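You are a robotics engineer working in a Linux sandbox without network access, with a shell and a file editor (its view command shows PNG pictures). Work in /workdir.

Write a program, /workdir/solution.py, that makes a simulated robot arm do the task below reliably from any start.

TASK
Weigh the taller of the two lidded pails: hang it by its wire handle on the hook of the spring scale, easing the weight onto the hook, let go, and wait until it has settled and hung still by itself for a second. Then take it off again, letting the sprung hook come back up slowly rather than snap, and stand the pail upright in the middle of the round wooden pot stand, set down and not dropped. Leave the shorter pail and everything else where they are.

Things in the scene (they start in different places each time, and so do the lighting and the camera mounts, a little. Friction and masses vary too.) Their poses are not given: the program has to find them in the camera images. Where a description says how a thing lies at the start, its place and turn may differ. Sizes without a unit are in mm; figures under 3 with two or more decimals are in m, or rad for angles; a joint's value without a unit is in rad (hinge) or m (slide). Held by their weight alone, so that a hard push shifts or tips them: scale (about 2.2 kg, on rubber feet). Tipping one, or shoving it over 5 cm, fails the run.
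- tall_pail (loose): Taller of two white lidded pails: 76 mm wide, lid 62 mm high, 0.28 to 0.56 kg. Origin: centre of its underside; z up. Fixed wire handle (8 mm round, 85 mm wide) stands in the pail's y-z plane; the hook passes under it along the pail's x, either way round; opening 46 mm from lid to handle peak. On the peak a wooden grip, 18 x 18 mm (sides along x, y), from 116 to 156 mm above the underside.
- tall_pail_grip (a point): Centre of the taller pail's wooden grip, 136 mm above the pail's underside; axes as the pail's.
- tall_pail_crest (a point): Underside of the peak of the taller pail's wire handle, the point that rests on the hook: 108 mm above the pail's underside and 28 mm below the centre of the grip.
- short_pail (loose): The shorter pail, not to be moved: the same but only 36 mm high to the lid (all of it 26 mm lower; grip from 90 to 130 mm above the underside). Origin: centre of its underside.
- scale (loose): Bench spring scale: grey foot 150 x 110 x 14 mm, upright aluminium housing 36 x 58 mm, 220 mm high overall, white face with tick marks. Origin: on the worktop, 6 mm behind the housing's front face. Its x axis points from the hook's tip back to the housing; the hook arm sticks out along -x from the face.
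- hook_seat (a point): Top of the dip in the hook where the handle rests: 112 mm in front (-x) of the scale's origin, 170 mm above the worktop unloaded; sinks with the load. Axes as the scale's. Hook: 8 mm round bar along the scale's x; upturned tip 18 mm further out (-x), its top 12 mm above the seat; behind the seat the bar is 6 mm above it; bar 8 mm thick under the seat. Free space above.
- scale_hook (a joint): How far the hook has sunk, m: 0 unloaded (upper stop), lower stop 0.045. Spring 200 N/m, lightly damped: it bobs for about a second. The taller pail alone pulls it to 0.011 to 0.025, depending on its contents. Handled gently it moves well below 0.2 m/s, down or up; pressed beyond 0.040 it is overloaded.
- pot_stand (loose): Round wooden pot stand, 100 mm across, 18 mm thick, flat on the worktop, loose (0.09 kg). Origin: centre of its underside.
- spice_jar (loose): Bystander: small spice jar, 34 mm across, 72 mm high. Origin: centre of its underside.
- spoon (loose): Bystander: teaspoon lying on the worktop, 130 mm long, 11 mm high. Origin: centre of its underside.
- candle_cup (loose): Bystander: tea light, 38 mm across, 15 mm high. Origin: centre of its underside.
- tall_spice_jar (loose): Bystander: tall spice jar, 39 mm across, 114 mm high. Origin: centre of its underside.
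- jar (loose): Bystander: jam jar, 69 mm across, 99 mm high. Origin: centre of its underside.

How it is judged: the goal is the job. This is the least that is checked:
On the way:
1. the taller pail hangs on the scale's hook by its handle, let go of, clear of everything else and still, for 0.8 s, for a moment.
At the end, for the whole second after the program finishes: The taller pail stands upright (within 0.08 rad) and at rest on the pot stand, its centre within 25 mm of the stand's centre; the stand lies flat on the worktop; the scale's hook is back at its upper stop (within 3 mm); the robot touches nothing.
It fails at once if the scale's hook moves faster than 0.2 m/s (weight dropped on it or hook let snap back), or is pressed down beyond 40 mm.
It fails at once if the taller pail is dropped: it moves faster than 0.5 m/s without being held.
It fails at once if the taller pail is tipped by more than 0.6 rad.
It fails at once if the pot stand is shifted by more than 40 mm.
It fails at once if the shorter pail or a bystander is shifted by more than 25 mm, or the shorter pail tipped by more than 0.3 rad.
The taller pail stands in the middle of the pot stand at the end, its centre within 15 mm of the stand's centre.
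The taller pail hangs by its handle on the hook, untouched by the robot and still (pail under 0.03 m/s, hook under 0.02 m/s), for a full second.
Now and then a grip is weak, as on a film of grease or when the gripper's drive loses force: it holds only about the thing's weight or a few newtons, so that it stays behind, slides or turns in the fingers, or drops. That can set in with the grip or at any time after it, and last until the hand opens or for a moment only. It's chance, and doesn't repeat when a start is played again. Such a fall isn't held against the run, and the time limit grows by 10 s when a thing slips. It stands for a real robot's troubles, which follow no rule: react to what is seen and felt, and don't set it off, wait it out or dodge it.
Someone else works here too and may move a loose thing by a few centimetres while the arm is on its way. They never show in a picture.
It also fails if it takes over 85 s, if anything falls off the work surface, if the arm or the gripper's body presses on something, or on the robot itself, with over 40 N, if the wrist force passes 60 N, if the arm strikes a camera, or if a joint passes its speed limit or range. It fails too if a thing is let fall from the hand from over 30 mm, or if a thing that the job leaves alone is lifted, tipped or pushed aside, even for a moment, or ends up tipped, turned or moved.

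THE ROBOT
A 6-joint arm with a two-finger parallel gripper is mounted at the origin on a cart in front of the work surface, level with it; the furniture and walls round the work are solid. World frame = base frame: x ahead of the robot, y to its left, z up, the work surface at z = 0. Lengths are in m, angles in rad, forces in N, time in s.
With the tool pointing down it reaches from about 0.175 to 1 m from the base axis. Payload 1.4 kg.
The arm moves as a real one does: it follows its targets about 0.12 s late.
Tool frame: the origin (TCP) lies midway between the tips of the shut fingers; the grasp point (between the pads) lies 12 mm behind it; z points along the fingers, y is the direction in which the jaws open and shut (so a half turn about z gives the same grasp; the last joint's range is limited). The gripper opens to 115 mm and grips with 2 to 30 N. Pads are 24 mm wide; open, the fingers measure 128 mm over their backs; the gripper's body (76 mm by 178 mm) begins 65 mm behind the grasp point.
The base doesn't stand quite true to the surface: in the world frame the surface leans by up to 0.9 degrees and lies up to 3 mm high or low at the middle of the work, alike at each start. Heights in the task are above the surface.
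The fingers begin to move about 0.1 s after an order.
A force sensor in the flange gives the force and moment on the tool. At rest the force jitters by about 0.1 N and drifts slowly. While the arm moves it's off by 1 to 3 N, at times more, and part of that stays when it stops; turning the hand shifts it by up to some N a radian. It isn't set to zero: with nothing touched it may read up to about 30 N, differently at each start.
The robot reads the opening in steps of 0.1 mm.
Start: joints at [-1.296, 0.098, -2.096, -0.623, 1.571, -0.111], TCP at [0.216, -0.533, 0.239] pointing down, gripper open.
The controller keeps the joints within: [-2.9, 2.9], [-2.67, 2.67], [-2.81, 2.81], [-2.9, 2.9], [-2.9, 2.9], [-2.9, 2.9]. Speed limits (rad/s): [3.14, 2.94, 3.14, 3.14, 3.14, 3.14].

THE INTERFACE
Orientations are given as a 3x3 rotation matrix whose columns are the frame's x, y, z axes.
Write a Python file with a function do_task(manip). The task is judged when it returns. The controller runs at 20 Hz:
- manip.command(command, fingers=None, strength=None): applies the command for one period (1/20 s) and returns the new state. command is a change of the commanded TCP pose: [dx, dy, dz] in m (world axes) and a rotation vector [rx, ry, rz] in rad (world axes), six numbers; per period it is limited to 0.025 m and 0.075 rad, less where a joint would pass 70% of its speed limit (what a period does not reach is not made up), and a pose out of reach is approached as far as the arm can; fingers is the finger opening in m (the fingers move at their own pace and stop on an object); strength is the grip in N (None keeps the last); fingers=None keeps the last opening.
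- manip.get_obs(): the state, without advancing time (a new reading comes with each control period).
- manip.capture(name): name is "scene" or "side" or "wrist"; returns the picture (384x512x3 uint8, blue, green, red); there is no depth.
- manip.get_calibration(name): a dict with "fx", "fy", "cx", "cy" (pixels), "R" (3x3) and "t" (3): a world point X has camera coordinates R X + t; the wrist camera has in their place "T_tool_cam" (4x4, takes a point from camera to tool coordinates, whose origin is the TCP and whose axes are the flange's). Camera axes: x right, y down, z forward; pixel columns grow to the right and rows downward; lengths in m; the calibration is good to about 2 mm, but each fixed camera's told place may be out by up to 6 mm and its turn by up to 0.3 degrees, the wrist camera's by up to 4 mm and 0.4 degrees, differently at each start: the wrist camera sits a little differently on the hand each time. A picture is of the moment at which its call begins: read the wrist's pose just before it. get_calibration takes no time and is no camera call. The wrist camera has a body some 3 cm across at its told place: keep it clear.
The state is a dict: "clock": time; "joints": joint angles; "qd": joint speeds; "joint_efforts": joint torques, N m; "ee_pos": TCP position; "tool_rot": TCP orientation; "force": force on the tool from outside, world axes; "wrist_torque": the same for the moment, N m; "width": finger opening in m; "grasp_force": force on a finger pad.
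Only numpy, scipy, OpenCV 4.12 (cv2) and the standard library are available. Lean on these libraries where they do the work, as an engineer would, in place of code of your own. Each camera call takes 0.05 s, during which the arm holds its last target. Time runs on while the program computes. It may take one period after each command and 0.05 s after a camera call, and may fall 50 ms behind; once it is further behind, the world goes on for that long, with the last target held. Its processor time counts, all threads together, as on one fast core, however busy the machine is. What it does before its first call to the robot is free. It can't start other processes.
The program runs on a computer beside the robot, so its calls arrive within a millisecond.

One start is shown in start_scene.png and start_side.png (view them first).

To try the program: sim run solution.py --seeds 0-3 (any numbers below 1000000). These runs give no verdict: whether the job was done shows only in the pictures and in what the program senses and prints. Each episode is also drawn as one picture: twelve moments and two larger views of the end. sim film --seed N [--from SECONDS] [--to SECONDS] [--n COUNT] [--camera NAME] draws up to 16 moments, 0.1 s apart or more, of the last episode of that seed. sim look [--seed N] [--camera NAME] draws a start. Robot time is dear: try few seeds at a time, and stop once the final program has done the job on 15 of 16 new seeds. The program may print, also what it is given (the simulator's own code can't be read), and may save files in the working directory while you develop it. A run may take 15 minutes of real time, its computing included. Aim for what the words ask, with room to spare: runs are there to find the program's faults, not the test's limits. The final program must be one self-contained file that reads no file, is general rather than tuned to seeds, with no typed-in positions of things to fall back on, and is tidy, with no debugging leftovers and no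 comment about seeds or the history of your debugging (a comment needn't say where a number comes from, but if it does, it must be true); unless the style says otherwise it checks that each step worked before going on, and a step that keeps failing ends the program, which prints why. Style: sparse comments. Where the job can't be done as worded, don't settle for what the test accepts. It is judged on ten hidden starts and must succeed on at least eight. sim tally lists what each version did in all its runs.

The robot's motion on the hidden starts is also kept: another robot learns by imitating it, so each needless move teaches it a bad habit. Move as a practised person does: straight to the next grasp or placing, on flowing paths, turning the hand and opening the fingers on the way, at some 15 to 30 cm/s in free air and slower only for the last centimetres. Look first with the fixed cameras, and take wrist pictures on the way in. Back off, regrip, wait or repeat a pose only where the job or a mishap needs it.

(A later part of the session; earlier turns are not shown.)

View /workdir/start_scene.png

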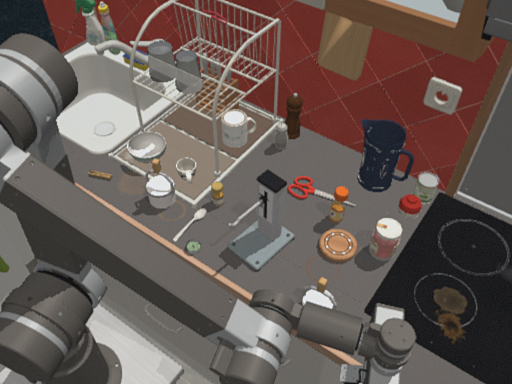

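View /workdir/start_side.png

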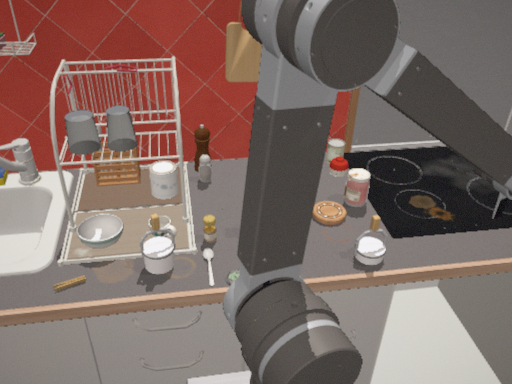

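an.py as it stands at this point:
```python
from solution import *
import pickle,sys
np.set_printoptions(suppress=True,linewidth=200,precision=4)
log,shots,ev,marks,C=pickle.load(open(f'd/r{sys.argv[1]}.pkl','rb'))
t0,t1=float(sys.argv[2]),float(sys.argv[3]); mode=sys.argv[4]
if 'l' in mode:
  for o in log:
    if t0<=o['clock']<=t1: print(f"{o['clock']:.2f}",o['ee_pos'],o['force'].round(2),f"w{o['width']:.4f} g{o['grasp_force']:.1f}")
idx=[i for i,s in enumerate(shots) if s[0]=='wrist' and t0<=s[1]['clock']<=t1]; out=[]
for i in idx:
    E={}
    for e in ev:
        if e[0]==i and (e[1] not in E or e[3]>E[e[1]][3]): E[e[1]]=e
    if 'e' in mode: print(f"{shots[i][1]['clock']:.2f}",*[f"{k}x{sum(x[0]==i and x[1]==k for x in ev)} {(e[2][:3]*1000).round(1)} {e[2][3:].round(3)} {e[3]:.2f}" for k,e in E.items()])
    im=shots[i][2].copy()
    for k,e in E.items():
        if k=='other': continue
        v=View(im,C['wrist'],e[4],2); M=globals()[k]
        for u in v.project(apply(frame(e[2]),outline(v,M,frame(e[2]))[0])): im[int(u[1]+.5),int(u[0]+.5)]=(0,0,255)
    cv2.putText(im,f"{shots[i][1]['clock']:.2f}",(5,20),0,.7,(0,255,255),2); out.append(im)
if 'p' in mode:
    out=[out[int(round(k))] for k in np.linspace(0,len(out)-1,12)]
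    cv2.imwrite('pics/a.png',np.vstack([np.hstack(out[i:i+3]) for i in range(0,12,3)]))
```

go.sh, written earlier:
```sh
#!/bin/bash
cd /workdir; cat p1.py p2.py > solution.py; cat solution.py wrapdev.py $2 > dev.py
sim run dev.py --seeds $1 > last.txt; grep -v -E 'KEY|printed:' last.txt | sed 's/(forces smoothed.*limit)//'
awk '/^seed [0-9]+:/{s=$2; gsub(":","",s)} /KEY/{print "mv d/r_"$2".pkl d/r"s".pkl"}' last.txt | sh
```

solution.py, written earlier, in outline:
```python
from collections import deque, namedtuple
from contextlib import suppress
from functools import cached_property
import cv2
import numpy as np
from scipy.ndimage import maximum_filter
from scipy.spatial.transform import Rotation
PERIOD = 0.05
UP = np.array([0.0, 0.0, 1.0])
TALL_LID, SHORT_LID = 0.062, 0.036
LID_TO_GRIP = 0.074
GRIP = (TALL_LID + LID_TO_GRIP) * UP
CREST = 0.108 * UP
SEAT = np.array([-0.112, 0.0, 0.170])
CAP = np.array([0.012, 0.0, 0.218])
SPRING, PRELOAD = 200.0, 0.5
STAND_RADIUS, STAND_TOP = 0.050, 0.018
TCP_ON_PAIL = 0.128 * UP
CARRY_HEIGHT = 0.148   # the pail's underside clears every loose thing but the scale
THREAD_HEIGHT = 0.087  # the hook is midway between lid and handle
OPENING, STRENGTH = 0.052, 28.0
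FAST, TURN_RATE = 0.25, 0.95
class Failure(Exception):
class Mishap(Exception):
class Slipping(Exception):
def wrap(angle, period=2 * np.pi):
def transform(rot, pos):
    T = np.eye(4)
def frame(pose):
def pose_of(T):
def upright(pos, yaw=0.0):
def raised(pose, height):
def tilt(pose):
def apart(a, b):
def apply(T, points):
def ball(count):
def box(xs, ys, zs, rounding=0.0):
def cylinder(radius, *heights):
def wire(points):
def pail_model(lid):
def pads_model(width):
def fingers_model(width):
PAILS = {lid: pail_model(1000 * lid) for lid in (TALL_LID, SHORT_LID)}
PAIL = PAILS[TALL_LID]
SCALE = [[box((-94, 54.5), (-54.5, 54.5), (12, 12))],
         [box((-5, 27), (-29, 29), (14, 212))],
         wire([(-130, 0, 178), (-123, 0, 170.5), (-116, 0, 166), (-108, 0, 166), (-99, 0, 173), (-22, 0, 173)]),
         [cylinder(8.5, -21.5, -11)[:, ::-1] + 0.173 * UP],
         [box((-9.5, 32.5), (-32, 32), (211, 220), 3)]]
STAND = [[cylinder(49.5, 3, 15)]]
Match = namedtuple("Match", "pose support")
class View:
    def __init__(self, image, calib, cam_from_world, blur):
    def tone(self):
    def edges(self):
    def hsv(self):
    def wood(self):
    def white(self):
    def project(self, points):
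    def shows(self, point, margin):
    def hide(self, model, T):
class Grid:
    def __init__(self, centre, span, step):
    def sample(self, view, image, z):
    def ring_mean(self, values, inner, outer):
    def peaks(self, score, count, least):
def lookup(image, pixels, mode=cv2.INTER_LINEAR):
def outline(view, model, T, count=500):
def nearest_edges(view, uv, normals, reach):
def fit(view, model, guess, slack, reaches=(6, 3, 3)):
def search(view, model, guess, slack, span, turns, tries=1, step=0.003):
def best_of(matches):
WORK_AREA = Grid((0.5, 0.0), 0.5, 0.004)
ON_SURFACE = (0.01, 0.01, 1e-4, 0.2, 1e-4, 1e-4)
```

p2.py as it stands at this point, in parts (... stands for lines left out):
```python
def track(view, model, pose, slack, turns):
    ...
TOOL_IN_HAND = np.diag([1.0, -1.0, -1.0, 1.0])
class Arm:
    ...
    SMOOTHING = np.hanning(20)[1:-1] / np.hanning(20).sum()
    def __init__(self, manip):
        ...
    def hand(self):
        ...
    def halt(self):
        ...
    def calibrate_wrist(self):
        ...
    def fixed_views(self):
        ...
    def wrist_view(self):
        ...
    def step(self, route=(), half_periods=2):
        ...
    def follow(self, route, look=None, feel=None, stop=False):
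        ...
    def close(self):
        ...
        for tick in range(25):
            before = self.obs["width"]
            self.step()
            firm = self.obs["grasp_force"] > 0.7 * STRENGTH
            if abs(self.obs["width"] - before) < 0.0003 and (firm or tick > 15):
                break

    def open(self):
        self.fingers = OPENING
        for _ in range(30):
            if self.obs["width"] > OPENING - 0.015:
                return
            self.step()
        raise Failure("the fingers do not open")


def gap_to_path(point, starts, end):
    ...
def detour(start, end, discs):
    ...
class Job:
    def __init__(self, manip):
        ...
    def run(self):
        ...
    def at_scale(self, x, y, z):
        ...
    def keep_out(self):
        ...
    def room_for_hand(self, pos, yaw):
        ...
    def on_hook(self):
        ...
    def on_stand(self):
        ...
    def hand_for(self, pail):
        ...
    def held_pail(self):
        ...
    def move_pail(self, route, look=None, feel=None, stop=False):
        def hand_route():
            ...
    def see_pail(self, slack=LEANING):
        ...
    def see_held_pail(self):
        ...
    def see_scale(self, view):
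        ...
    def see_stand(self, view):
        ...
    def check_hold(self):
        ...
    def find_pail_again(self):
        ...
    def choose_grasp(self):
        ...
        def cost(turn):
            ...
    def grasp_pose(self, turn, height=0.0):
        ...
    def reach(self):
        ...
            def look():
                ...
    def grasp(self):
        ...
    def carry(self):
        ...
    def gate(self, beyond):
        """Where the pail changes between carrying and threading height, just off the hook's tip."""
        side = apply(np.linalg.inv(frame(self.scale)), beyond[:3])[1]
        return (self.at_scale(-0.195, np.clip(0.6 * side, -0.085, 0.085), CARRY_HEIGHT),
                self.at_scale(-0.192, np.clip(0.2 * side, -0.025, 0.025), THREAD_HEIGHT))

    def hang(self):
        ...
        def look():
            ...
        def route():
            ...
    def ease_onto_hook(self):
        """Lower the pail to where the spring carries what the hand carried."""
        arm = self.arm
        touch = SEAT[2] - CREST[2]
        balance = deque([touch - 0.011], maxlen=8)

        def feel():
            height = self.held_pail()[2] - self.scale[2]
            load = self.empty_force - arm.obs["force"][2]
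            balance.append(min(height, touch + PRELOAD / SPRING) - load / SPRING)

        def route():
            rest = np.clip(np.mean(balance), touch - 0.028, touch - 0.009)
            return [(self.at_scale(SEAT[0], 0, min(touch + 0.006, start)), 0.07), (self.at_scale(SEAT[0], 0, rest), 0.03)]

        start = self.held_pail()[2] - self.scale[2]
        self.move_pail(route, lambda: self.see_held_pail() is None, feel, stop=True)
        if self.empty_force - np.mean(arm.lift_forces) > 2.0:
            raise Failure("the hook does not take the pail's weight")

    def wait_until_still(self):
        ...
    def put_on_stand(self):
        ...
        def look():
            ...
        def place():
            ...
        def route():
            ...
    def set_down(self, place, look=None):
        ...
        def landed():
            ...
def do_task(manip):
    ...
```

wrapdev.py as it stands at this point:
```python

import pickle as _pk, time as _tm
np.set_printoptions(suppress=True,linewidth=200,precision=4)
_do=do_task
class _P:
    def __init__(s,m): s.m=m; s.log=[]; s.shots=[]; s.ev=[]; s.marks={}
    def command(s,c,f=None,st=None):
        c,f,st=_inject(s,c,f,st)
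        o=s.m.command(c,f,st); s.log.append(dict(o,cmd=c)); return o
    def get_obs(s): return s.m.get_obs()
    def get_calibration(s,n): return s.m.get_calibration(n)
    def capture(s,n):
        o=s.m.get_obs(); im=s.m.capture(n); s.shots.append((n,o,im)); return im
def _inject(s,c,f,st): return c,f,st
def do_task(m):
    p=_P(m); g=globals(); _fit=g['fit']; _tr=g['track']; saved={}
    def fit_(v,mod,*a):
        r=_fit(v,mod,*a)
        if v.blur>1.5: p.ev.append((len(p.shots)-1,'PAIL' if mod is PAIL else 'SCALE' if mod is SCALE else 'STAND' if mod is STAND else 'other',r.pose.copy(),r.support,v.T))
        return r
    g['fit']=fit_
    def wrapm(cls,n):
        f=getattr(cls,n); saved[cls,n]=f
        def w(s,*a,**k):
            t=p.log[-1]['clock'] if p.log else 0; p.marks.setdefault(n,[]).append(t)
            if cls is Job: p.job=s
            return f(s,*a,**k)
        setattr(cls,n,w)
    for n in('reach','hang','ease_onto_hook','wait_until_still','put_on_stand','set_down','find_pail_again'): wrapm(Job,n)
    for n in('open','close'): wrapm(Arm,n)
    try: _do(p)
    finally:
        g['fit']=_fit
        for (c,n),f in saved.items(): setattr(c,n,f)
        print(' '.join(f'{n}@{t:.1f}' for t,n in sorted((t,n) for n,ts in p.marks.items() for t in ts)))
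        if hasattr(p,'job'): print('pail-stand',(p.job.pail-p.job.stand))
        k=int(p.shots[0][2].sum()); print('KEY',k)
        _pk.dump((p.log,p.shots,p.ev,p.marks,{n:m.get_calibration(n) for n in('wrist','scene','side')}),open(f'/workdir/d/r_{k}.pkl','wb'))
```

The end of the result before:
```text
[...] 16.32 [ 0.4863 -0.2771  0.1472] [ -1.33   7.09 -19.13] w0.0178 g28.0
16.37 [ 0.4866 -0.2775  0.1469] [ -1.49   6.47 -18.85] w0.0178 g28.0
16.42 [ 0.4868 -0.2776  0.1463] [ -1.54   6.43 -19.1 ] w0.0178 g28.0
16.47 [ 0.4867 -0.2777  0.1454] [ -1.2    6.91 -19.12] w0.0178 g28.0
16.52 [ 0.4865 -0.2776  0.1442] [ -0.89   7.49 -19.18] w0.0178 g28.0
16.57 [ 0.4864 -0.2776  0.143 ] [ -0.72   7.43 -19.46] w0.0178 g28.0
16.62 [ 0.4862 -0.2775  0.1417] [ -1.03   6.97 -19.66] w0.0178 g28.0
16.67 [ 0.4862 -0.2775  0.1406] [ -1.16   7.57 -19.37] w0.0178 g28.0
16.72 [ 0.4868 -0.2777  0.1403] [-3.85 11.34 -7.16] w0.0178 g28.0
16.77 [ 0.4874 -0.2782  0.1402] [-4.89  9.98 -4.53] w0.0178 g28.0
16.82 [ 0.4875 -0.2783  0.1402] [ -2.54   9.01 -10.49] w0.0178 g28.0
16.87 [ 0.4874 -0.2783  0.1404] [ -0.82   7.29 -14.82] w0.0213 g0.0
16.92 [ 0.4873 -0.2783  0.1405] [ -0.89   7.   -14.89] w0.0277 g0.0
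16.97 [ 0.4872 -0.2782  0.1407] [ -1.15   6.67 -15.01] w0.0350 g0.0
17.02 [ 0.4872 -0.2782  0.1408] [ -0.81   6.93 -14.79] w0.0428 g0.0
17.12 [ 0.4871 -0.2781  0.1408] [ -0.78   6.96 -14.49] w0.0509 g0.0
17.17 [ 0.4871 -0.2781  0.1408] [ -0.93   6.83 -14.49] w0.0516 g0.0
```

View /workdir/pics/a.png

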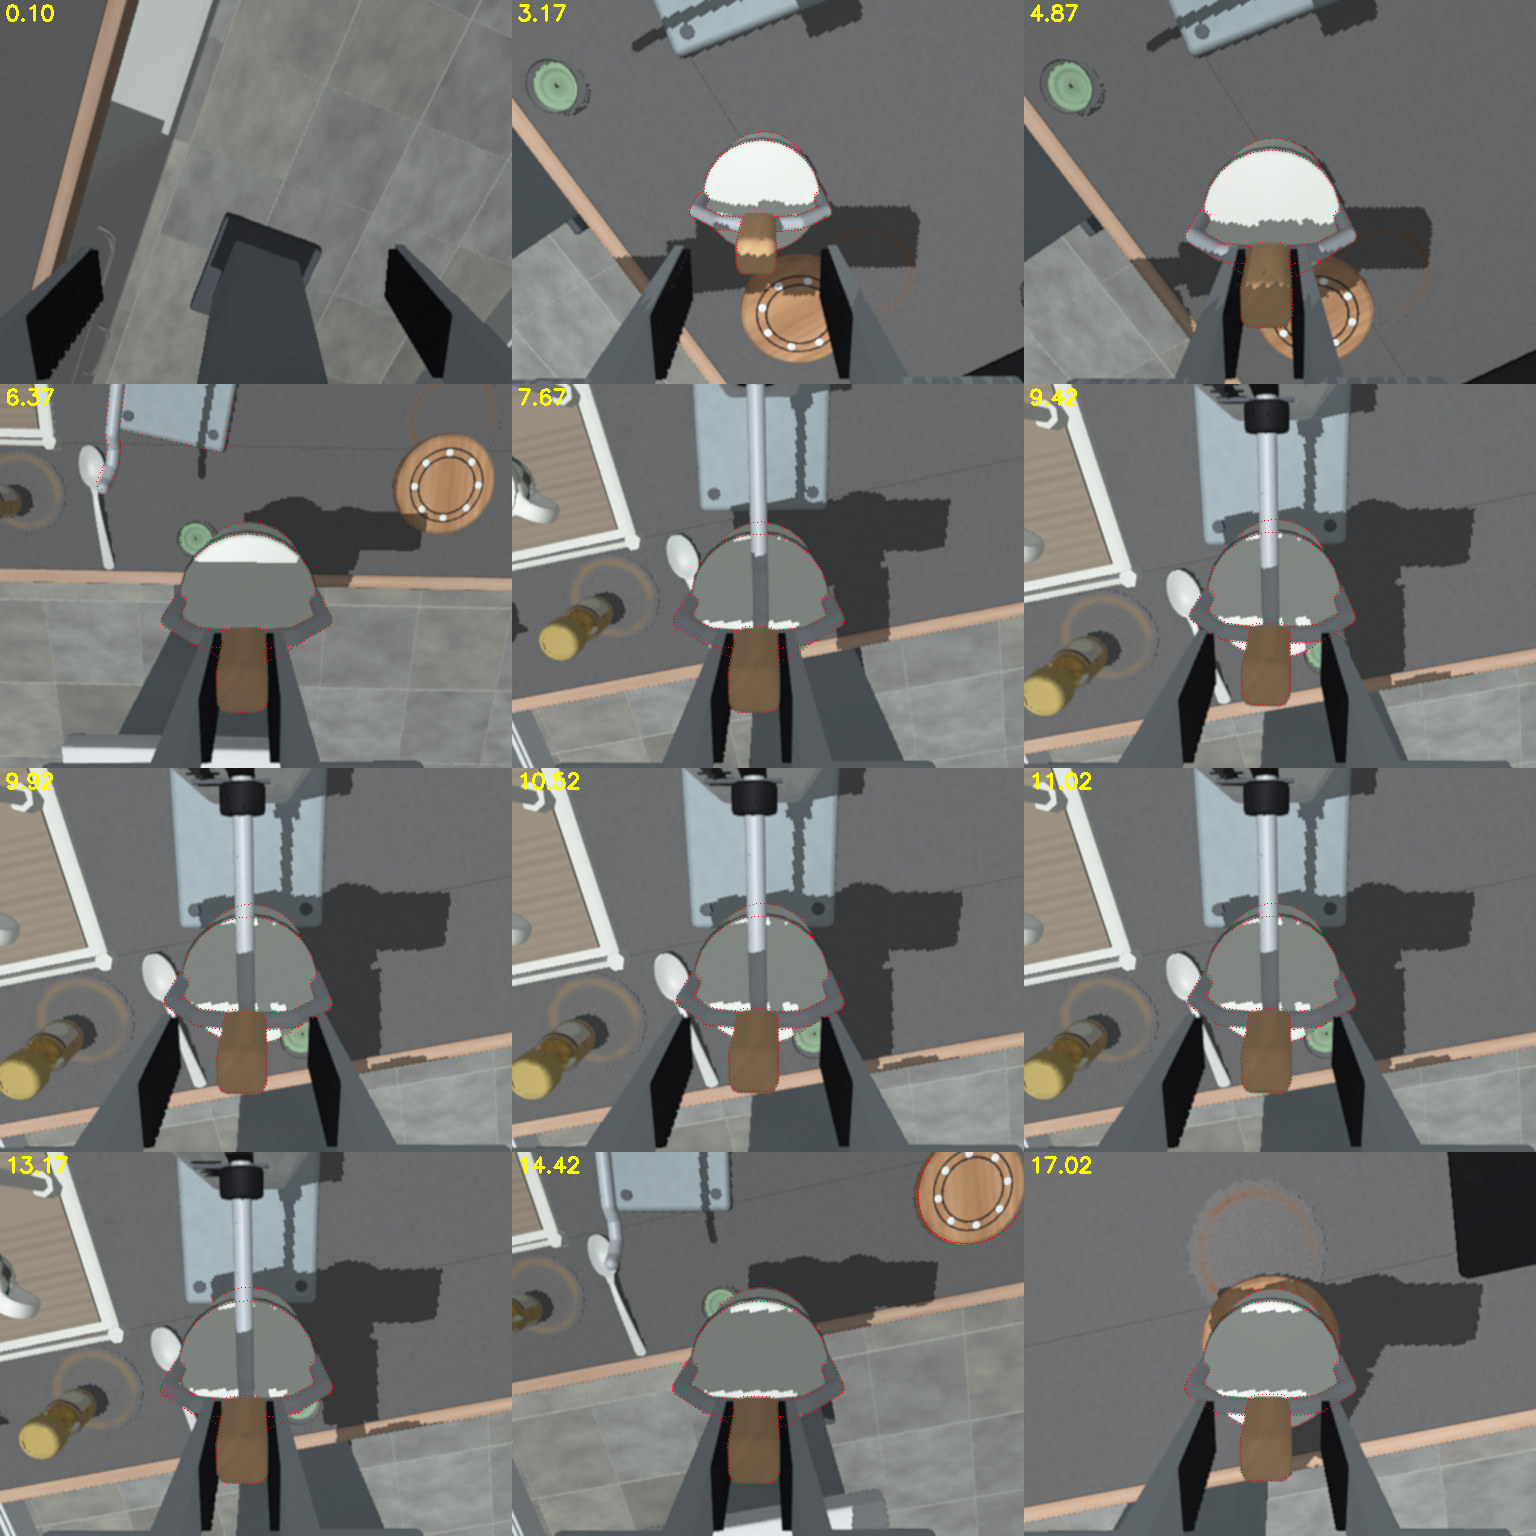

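```bash
cd /workdir; python3 - <<'E'
s=open('p2.py').read()
s=s.replace('''    def open(self):
''','''    def loosen(self):
        """Let the grip fade, so that any weight left in the fingers slides out of them gently."""
        self.strength = 2.0
        for self.fingers in self.obs["width"] + np.linspace(-0.001, 0.0004, 10):
            self.step()

    def open(self):
''')
s=s.replace("        self.fingers = OPENING\n        for _ in range(30)","        self.fingers, self.strength = OPENING, STRENGTH\n        for _ in range(30)")
s=s.replace('''pail's weight")
''','''pail's weight")
        arm.loosen()
''')
s=s.replace("np.clip(0.6 * side, -0.085, 0.085)","np.clip(0.5 * side, -0.05, 0.05)").replace("np.clip(0.2 * side, -0.025, 0.025)","np.clip(0.15 * side, -0.015, 0.015)")
open('p2.py','w').write(s)
E
sed -i "s/for n in('open','close')/for n in('open','close','loosen')/" wrapdev.py
cat > st.py <<'E'
from solution import *
import pickle,sys
np.set_printoptions(suppress=True,linewidth=200,precision=1)
for sd in sys.argv[1:]:
  try:
    log,shots,ev,M,C=pickle.load(open(f'd/r{sd}.pkl','rb'))
    t=np.array([o['clock'] for o in log]); fz=np.array([o['force'][2] for o in log]); F=np.array([o['force'] for o in log])
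    f=lambda a,b: fz[(t>=a)&(t<=b)].mean()
    w=M['wait_until_still'][0]; last=lambda n:max(x for x in M[n] if x<=w); c,h,e,l=map(last,('close','hang','ease_onto_hook','loosen'))
    true=f(w+.1,w+1.2)
    E=lambda k,a,b:np.array([np.r_[x[2],x[3]] for x in ev if x[1]==k and a<=shots[x[0]][1]['clock']<=b and x[3]>.55])
    P=E('PAIL',w,w+1.3); H=E('PAIL',h,e+1.5)
    print(sd,f'errA {f(c-.2,c)-true:+.2f} errA2 {f(c+.05,c+.3)-true:+.2f} W {true-f(e,e+.5):.2f} Wlift {f(c,c+.3)-f(h+.4,h+1.1):.2f} resid {f(l,l+.1)-true:+.2f}','ptp',np.ptp(P[:,:3],axis=0)*1e3,
      f'hungz {P[:,2].mean()*1e3:.1f} pail',E('PAIL',c-.6,c)[-1,:3]*1e3,'scale z',E('SCALE',0,w)[-6:,2]*1e3,'end',E('PAIL',w,99)[-1,:3]*1e3,f'sup {H[:,6].min():.2f} {P[:,6].min():.2f} {E("SCALE",0,w)[-4:,6].min():.2f} {E("STAND",0,99)[-3:,6].min():.2f}')
  except Exception as x: print(sd,repr(x))
E
./go.sh 2-7; python3 st.py 2 3 4 5 6 7
```

```text
seed 2: ran (21.17 s, 0.42 s of it while the program computed)
  peaks : {'wrist_N': 7.71, 'joint_speed': 0.24}; upsets: ['tall_pail was moved 19 mm at 2.2 s']
    Done: the taller pail was weighed and stands on the pot stand.
    reach@0.0 close@3.6 hang@4.1 ease_onto_hook@7.1 loosen@8.7 open@9.2 find_pail_again@9.5 wait_until_still@9.5 close@13.2 put_on_stand@13.7 set_down@17.2 open@18.8 find_pail_again@19.1
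    pail-stand [ 0.0022 -0.0023  0.0154 -0.7502 -0.0169  0.0068]
seed 3: ran (21.97 s, 0.42 s of it while the program computed)
  peaks : {'wrist_N': 7.72, 'joint_speed': 0.29}; upsets: ['tall_pail was moved 25 mm at 2.0 s']
    Done: the taller pail was weighed and stands on the pot stand.
    reach@0.0 close@3.9 hang@4.4 ease_onto_hook@8.3 loosen@10.1 open@10.6 find_pail_again@10.9 wait_until_still@10.9 close@14.2 put_on_stand@14.6 set_down@17.7 open@19.6 find_pail_again@19.9
    pail-stand [ 0.0024 -0.0005  0.0122 -0.1907 -0.0146 -0.0114]
seed 4: ran (19.57 s, 0.52 s of it while the program computed)
  peaks : {'wrist_N': 10.07, 'joint_speed': 0.3}
    Done: the taller pail was weighed and stands on the pot stand.
    reach@0.0 close@4.7 hang@5.2 ease_onto_hook@8.0 loosen@9.5 open@10.0 find_pail_again@10.3 wait_until_still@10.3 close@12.6 put_on_stand@13.0 set_down@15.8 open@17.1 find_pail_again@17.4
    pail-stand [ 0.0043 -0.0007  0.0214  0.0264 -0.0218 -0.0081]
seed 5: ran (20.48 s, 0.58 s of it while the program computed)
  peaks : {'wrist_N': 9.03, 'joint_speed': 0.31}
    Done: the taller pail was weighed and stands on the pot stand.
    reach@0.0 close@3.5 hang@3.9 ease_onto_hook@7.1 loosen@8.6 open@9.1 find_pail_again@9.4 wait_until_still@9.4 close@12.2 put_on_stand@12.7 set_down@16.9 open@18.0 find_pail_again@18.3
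    pail-stand [ 0.004  -0.0025  0.0269 -0.4697 -0.0194  0.    ]
seed 6: ran (20.06 s, 0.26 s of it while the program computed)
  peaks : {'wrist_N': 10.31, 'joint_speed': 0.35}
    Done: the taller pail was weighed and stands on the pot stand.
    reach@0.0 close@4.8 hang@5.2 ease_onto_hook@8.5 loosen@9.9 open@10.4 find_pail_again@10.7 wait_until_still@10.7 close@13.5 put_on_stand@14.0 set_down@16.4 open@17.7 find_pail_again@18.0
    pail-stand [ 0.0066  0.0008  0.0226  0.2087 -0.0167 -0.0086]
seed 7: ran (18.42 s, 0.42 s of it while the program computed)
  peaks : {'wrist_N': 8.27, 'joint_speed': 0.22}
    Done: the taller pail was weighed and stands on the pot stand.
    reach@0.0 close@3.4 hang@3.8 ease_onto_hook@7.0 loosen@8.6 open@9.1 find_pail_again@9.4 wait_until_still@9.4 close@10.8 put_on_stand@11.3 set_down@14.6 open@16.0 find_pail_again@16.3
    pail-stand [ 0.0014  0.0001  0.0187 -0.0951 -0.0238 -0.0049]
seed 2 drawn, picture: /workdir/pics/film_49_2.png
seed 3 drawn, picture: /workdir/pics/film_49_3.png
seed 4 drawn, picture: /workdir/pics/film_49_4.png
seed 5 drawn, picture: /workdir/pics/film_49_5.png
seed 6 drawn, picture: /workdir/pics/film_49_6.png
seed 7 drawn, picture: /workdir/pics/film_49_7.png
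6 run
2 errA +0.13 errA2 +0.62 W 4.26 Wlift 5.52 resid -0.44 ptp [1.7 5.6 0.6] hungz 36.5 pail [ 496.1 -335.7   -4.4] scale z [-5.5 -5.7 -7.2 -7.8 -7.7 -6.5] end [468.3 275.7   8.8] sup 0.74 0.79 0.83 0.95
3 errA -0.05 errA2 -0.04 W 4.91 Wlift 5.46 resid -0.34 ptp [2.3 3.4 1.2] hungz 34.5 pail [ 659.  -187.5   -3.1] scale z [-4.4 -1.  -1.  -2.3 -2.3 -2.2] end [444.3 140.6   9.9] sup 0.70 0.74 0.60 0.88
4 errA -0.56 errA2 -0.12 W 4.72 Wlift 5.09 resid -0.63 ptp [3.6 1.7 2.1] hungz 34.7 pail [460.3 219.8  -9. ] scale z [ -8.7  -9.1 -11.9 -11.7 -10.  -10.2] end [ 520.9 -198.3   11.5] sup 0.70 0.75 0.78 0.87
5 errA -0.37 errA2 -0.78 W 3.58 Wlift 3.61 resid -0.24 ptp [3.6 4.  0.5] hungz 39.4 pail [ 533.  -274.5   -4.7] scale z [ -9.8  -9.3 -15.2 -14.3 -14.5 -13.9] end [ 663.1 -181.    13.2] sup 0.72 0.77 0.76 0.77
6 errA -0.34 errA2 -0.54 W 3.49 Wlift 3.38 resid -0.54 ptp [5.3 1.5 0.3] hungz 40.0 pail [480.5 297.   -8.9] scale z [ -2.3 -12.1 -13.5 -14.  -11.1] end [ 499.7 -186.6   11.6] sup 0.66 0.80 0.76 0.89
7 errA +0.19 errA2 +0.28 W 4.39 Wlift 5.29 resid -0.05 ptp [0.3 1.6 0.2] hungz 32.4 pail [ 565.3 -341.5   -3.9] scale z [ -3.9  -4.2 -10.7 -12.6 -10.6 -10.9] end [443.2 285.1   7.8] sup 0.77 0.77 0.74 0.86
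```

```bash
cd /workdir; python3 an.py 2 8.3 9.7 l; python3 an.py 2 8.3 11 e; python3 an.py 6 7 12 e;  python3 an.py 6 9.3 10.9 l; python3 an.py 3 1.5 4 e; python3 an.py 3 6.5 8.5 e; python3 an.py 5 4.5 7.6 ep
```

View /workdir/pics/a.png

```text
8.32 [ 0.4684 -0.1129  0.1712] [ -1.72  -1.67 -13.43] w0.0178 g28.0
8.38 [ 0.4685 -0.1129  0.1698] [ -2.48  -1.54 -13.08] w0.0178 g28.0
8.43 [ 0.4685 -0.1129  0.1685] [ -0.95  -2.23 -12.63] w0.0178 g28.0
8.53 [ 0.4684 -0.1129  0.1667] [ -0.8   -2.26 -12.78] w0.0178 g28.0
8.57 [ 0.4684 -0.1129  0.1664] [ -1.28  -2.21 -13.04] w0.0178 g28.0
8.62 [ 0.4684 -0.1129  0.1664] [ -1.6   -2.31 -12.26] w0.0178 g28.0
8.68 [ 0.4684 -0.1129  0.1664] [ -1.56  -1.98 -12.39] w0.0178 g28.0
8.78 [ 0.4685 -0.1129  0.1664] [ -1.16  -3.27 -12.57] w0.0181 g2.0
8.82 [ 0.4686 -0.113   0.1666] [ -1.18  -3.47 -12.53] w0.0181 g2.0
8.88 [ 0.4687 -0.113   0.1665] [ -1.48  -3.11 -12.49] w0.0181 g2.0
8.93 [ 0.4687 -0.113   0.1662] [ -1.46  -3.07 -12.55] w0.0181 g2.0
8.97 [ 0.4686 -0.113   0.1656] [ -0.89  -3.18 -12.29] w0.0181 g2.0
9.03 [ 0.4686 -0.113   0.165 ] [ -1.34  -3.47 -12.31] w0.0181 g2.0
9.07 [ 0.4686 -0.113   0.1645] [ -1.23  -2.91 -11.97] w0.0181 g2.0
9.12 [ 0.4685 -0.1129  0.1642] [ -0.48  -3.2  -12.14] w0.0181 g2.0
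9.18 [ 0.4685 -0.1129  0.1641] [ -0.8   -3.01 -12.12] w0.0181 g2.0
9.22 [ 0.4685 -0.1129  0.164 ] [ -0.61  -3.21 -12.28] w0.0181 g2.0
9.28 [ 0.4685 -0.1129  0.164 ] [ -0.41  -3.01 -12.04] w0.0181 g0.7
9.32 [ 0.4685 -0.1129  0.164 ] [ -0.01  -3.14 -12.11] w0.0181 g0.1
9.38 [ 0.4686 -0.1129  0.1641] [ -0.08  -2.98 -12.26] w0.0217 g0.0
9.43 [ 0.4686 -0.1129  0.164 ] [ -0.13  -2.96 -12.09] w0.0281 g0.0
9.47 [ 0.4686 -0.1129  0.164 ] [  0.02  -2.95 -12.16] w0.0354 g0.0
9.53 [ 0.4685 -0.1129  0.164 ] [ -0.31  -3.22 -12.19] w0.0432 g0.0
9.62 [ 0.4684 -0.1129  0.1639] [ -0.42  -3.15 -11.78] w0.0509 g0.0
8.43 PAILx1 [ 469.8 -114.5   39.2] [-0.751 -0.024 -0.004] 0.75
8.68 PAILx1 [ 469.9 -114.4   36.9] [-0.75  -0.026 -0.001] 0.75
9.53 PAILx1 [ 467.6 -118.2   36.8] [-0.747 -0.038 -0.037] 0.80
9.62 PAILx1 [ 468.3 -117.1   36.2] [-0.753 -0.036 -0.025] 0.80
9.72 PAILx1 [ 468.9 -114.1   36.6] [-0.754 -0.02  -0.   ] 0.81
9.82 PAILx1 [ 468.7 -112.6   36.6] [-0.752 -0.009  0.008] 0.82
9.93 PAILx1 [ 468.1 -114.2   36.4] [-0.749 -0.016 -0.007] 0.80
10.03 PAILx1 [ 467.4 -117.    36.5] [-0.751 -0.029 -0.03 ] 0.79
10.12 PAILx1 [ 467.6 -118.    36.6] [-0.755 -0.037 -0.035] 0.80
10.22 PAILx1 [ 468.3 -115.9   36.6] [-0.756 -0.028 -0.016] 0.80
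10.32 PAILx1 [ 469.  -113.4   36.5] [-0.753 -0.016  0.004] 0.80
10.43 PAILx1 [ 468.8 -113.1   36.6] [-0.748 -0.014  0.005] 0.81
10.53 PAILx1 [ 467.9 -115.2   36.5] [-0.746 -0.02  -0.014] 0.81
10.62 PAILx1 [ 467.2 -117.4   36.4] [-0.753 -0.031 -0.034] 0.79
10.72 PAILx1 [ 467.4 -117.1   36.6] [-0.759 -0.03  -0.031] 0.79
10.82 PAILx1 [ 468.5 -114.9   36.6] [-0.756 -0.022 -0.009] 0.80
10.93 PAILx1 [ 469.3 -113.3   36.6] [-0.75  -0.017  0.007] 0.80
7.06 PAILx1 [449.9 103.2 148.5] [ 0.006 -0.041 -0.001] 0.76
7.31 PAILx1 [439.5  42.  147.9] [ 0.108 -0.049 -0.003] 0.75 SCALEx1 [625.4 -30.2  -2.3] [ 0.214 -0.    -0.   ] 0.82
7.56 PAILx1 [432.1 -13.  143.2] [ 0.181 -0.051 -0.005] 0.75 SCALEx1 [625.8 -33.9 -12.1] [ 0.206 -0.    -0.004] 0.76
7.81 PAILx1 [433.5 -42.  111.8] [ 0.202 -0.022 -0.005] 0.72 SCALEx1 [625.2 -34.5 -13.5] [ 0.197 -0.    -0.001] 0.84
8.06 PAILx1 [439.6 -57.6  80.1] [0.204 0.011 0.003] 0.77 SCALEx1 [624.5 -33.9 -14. ] [ 0.195  0.    -0.002] 0.82
8.31 PAILx1 [469.4 -64.3  77.3] [0.195 0.012 0.001] 0.70 SCALEx1 [624.1 -33.7 -11.1] [ 0.201  0.    -0.005] 0.82
8.56 PAILx1 [494.9 -60.2  76. ] [ 0.195  0.01  -0.   ] 0.66
8.81 PAILx1 [512.7 -56.6  74.8] [0.199 0.014 0.002] 0.68
9.06 PAILx1 [513.1 -56.3  60.9] [0.201 0.019 0.   ] 0.71
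9.31 PAILx1 [513.5 -56.2  52.5] [0.204 0.018 0.   ] 0.72
9.56 PAILx1 [514.3 -56.1  45.3] [ 0.202  0.01  -0.001] 0.74
9.81 PAILx1 [514.2 -56.2  40.6] [ 0.203  0.005 -0.   ] 0.76
10.71 PAILx1 [519.4 -54.9  40.1] [ 0.209 -0.041  0.002] 0.81
10.81 PAILx1 [518.8 -55.5  40.1] [ 0.21  -0.034 -0.002] 0.82
10.91 PAILx1 [515.7 -56.1  39.9] [ 0.205 -0.006 -0.002] 0.80
11.01 PAILx1 [514.  -56.   39.9] [0.203 0.008 0.003] 0.82
11.11 PAILx1 [515.4 -55.2  39.9] [ 0.207 -0.006  0.007] 0.81
11.21 PAILx1 [518.1 -54.8  39.9] [ 0.209 -0.031  0.006] 0.82
11.31 PAILx1 [518.9 -55.2  40. ] [ 0.211 -0.036  0.   ] 0.81
11.41 PAILx1 [517.2 -56.   39.9] [ 0.206 -0.02  -0.003] 0.80
11.51 PAILx1 [514.8 -56.2  39.9] [ 0.204  0.002 -0.   ] 0.81
11.61 PAILx1 [514.8 -55.6  39.9] [0.204 0.    0.005] 0.81
11.71 PAILx1 [516.8 -54.8  39.9] [ 0.208 -0.018  0.008] 0.80
11.81 PAILx1 [518.4 -54.9  40. ] [ 0.209 -0.033  0.004] 0.82
11.91 PAILx1 [517.8 -55.7  40. ] [ 0.208 -0.025 -0.002] 0.81
9.31 [ 0.5163 -0.0557  0.1808] [-9.89  9.28 -0.04] w0.0178 g28.0
9.41 [ 0.5162 -0.0556  0.1778] [-8.91  9.35 -0.34] w0.0178 g28.0
9.46 [ 0.5161 -0.0556  0.1765] [-10.24   9.35   0.12] w0.0178 g28.0
9.51 [ 0.5161 -0.0557  0.1752] [-10.69   9.76   0.31] w0.0178 g28.0
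9.56 [ 0.5161 -0.0557  0.1737] [-9.88  9.72  1.23] w0.0178 g28.0
9.66 [ 0.5156 -0.0559  0.1707] [-9.23 10.08  0.78] w0.0178 g28.0
9.71 [ 0.5155 -0.0559  0.1697] [-9.96 10.67  1.25] w0.0178 g28.0
9.76 [ 0.5155 -0.0559  0.1693] [-9.89 10.38  1.76] w0.0178 g28.0
9.81 [ 0.5155 -0.0559  0.1691] [-9.66 10.65  1.72] w0.0178 g28.0
9.91 [ 0.5155 -0.0559  0.1691] [-9.88 10.66  1.55] w0.0178 g28.0
9.96 [ 0.5155 -0.056   0.1691] [-10.41  10.42   1.42] w0.0179 g2.0
10.01 [ 0.5155 -0.056   0.1691] [-10.13  10.66   1.27] w0.0179 g2.0
10.06 [ 0.5155 -0.056   0.1692] [-10.53  10.74   1.42] w0.0179 g2.0
10.11 [ 0.5155 -0.056   0.1694] [-10.18  11.05   1.45] w0.0179 g2.0
10.16 [ 0.5155 -0.056   0.1695] [-10.07  10.89   1.71] w0.0179 g2.0
10.21 [ 0.5155 -0.056   0.1695] [-10.16  10.59   1.73] w0.0179 g2.0
10.26 [ 0.5155 -0.056   0.1695] [-9.82 10.58  1.57] w0.0179 g2.0
10.31 [ 0.5155 -0.056   0.1695] [-10.16  10.44   1.69] w0.0179 g2.0
10.36 [ 0.5155 -0.056   0.1695] [-10.22  10.95   1.72] w0.0179 g2.0
10.41 [ 0.5155 -0.056   0.1696] [-10.03  10.77   1.68] w0.0179 g2.0
10.46 [ 0.5155 -0.056   0.1696] [-9.45 10.76  1.49] w0.0181 g0.4
10.51 [ 0.5155 -0.056   0.1696] [-9.05 10.76  1.89] w0.0181 g0.0
10.56 [ 0.5155 -0.056   0.1697] [-9.01 10.53  1.86] w0.0217 g0.0
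10.61 [ 0.5155 -0.0561  0.1697] [-9.15 10.45  1.7 ] w0.0281 g0.0
10.66 [ 0.5155 -0.0561  0.1697] [-8.97 10.52  2.01] w0.0354 g0.0
10.71 [ 0.5155 -0.0561  0.1697] [-9.07 10.48  1.87] w0.0432 g0.0
10.81 [ 0.5155 -0.0561  0.1697] [-9.13 10.54  1.82] w0.0509 g0.0
2.08
2.33 PAILx3 [ 657.1 -186.6   -2.8] [ 0.798 -0.001 -0.005] 0.76
2.58 PAILx1 [ 658.1 -187.1   -3.2] [ 0.798 -0.002 -0.008] 0.80
2.83 PAILx1 [ 658.9 -187.4   -3.5] [ 0.803 -0.004 -0.013] 0.85
3.02 PAILx1 [ 659.1 -187.5   -3.6] [ 0.802 -0.004 -0.017] 0.87
3.27 PAILx1 [ 659.  -187.4   -3.4] [ 0.802 -0.005 -0.018] 0.87
3.52 PAILx1 [ 659.  -187.5   -3.2] [ 0.804 -0.005 -0.02 ] 0.86
3.77 PAILx1 [ 659.  -187.5   -3.1] [ 0.803 -0.005 -0.021] 0.82
6.72 PAILx1 [ 442.4 -259.5  146.8] [ 0.149 -0.002 -0.025] 0.78
6.97 PAILx1 [ 413.2 -204.   147.2] [ 0.019 -0.005 -0.022] 0.80 SCALEx3 [ 555.8 -121.5   -4.7] [-0.204 -0.006 -0.006] 0.68
7.22 PAILx1 [ 384.  -149.1  147.9] [-0.111 -0.008 -0.017] 0.79 SCALEx3 [ 558.3 -120.6   -6.6] [-0.213 -0.002 -0.007] 0.56
7.47 PAILx1 [ 365.2 -108.   134.8] [-0.19  -0.016 -0.019] 0.75 SCALEx3 [ 557.4 -120.3   -3.8] [-0.205 -0.001 -0.003] 0.61
7.62 PAILx1 [362.  -97.6 110.6] [-0.195 -0.007 -0.017] 0.72 SCALEx3 [ 556.7 -119.9   -4.4] [-0.207 -0.003 -0.002] 0.66
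7.88 PAILx1 [371.2 -91.3  84.3] [-0.2   -0.006 -0.016] 0.73 SCALEx3 [ 555.3 -122.4   -1. ] [-0.224 -0.003 -0.001] 0.60
8.12 PAILx1 [400.5 -91.2  82.4] [-0.202 -0.007 -0.021] 0.77 SCALEx3 [ 557.6 -120.3   -2.3] [-0.206 -0.002  0.002] 0.68
8.38 PAILx1 [426.3 -95.9  83.9] [-0.205 -0.004 -0.022] 0.73
4.53 PAILx1 [ 531.1 -274.    35.9] [-1.596 -0.017  0.012] 0.75
4.78 PAILx1 [ 532.9 -275.2  100.4] [-1.596 -0.017  0.009] 0.80
5.03 PAILx1 [ 524.8 -264.1  147.6] [-1.522 -0.021  0.013] 0.82
5.28 PAILx1 [ 486.4 -217.9  149. ] [-1.308 -0.025  0.015] 0.77
5.53 PAILx1 [ 446.3 -169.   149.5] [-1.075 -0.02   0.012] 0.81 SCALEx3 [544.6 -86.4  -6.5] [-0.46  -0.008 -0.003] 0.70
5.78 PAILx1 [ 406.6 -120.7  149.4] [-0.839 -0.019  0.012] 0.82 SCALEx1 [546.8 -85.6  -9.8] [-0.467 -0.009 -0.005] 0.76
6.03 PAILx1 [371.5 -74.8 144. ] [-0.608 -0.023  0.013] 0.81 SCALEx1 [548.  -85.6  -9.3] [-0.463 -0.001  0.   ] 0.86
6.28 PAILx1 [360.6 -37.  127.4] [-0.478 -0.031  0.015] 0.82 SCALEx1 [548.3 -86.1 -15.2] [-0.473 -0.    -0.001] 0.81
6.42 PAILx1 [362.8 -24.  103.3] [-0.464 -0.017  0.011] 0.81 SCALEx1 [547.7 -86.6 -14.3] [-0.477  0.    -0.001] 0.80
6.67 PAILx1 [377.  -13.5  79.1] [-0.464 -0.017  0.009] 0.84 SCALEx1 [547.8 -86.4 -14.5] [-0.468  0.    -0.   ] 0.76
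6.92 PAILx1 [406.7 -14.9  74.1] [-0.472 -0.019  0.011] 0.82 SCALEx1 [547.4 -86.3 -13.9] [-0.462 -0.    -0.004] 0.87
7.17 PAILx1 [430.4 -24.9  74. ] [-0.466 -0.016  0.008] 0.77
7.42 PAILx1 [448.9 -35.4  69.2] [-0.467 -0.03   0.012] 0.73
```

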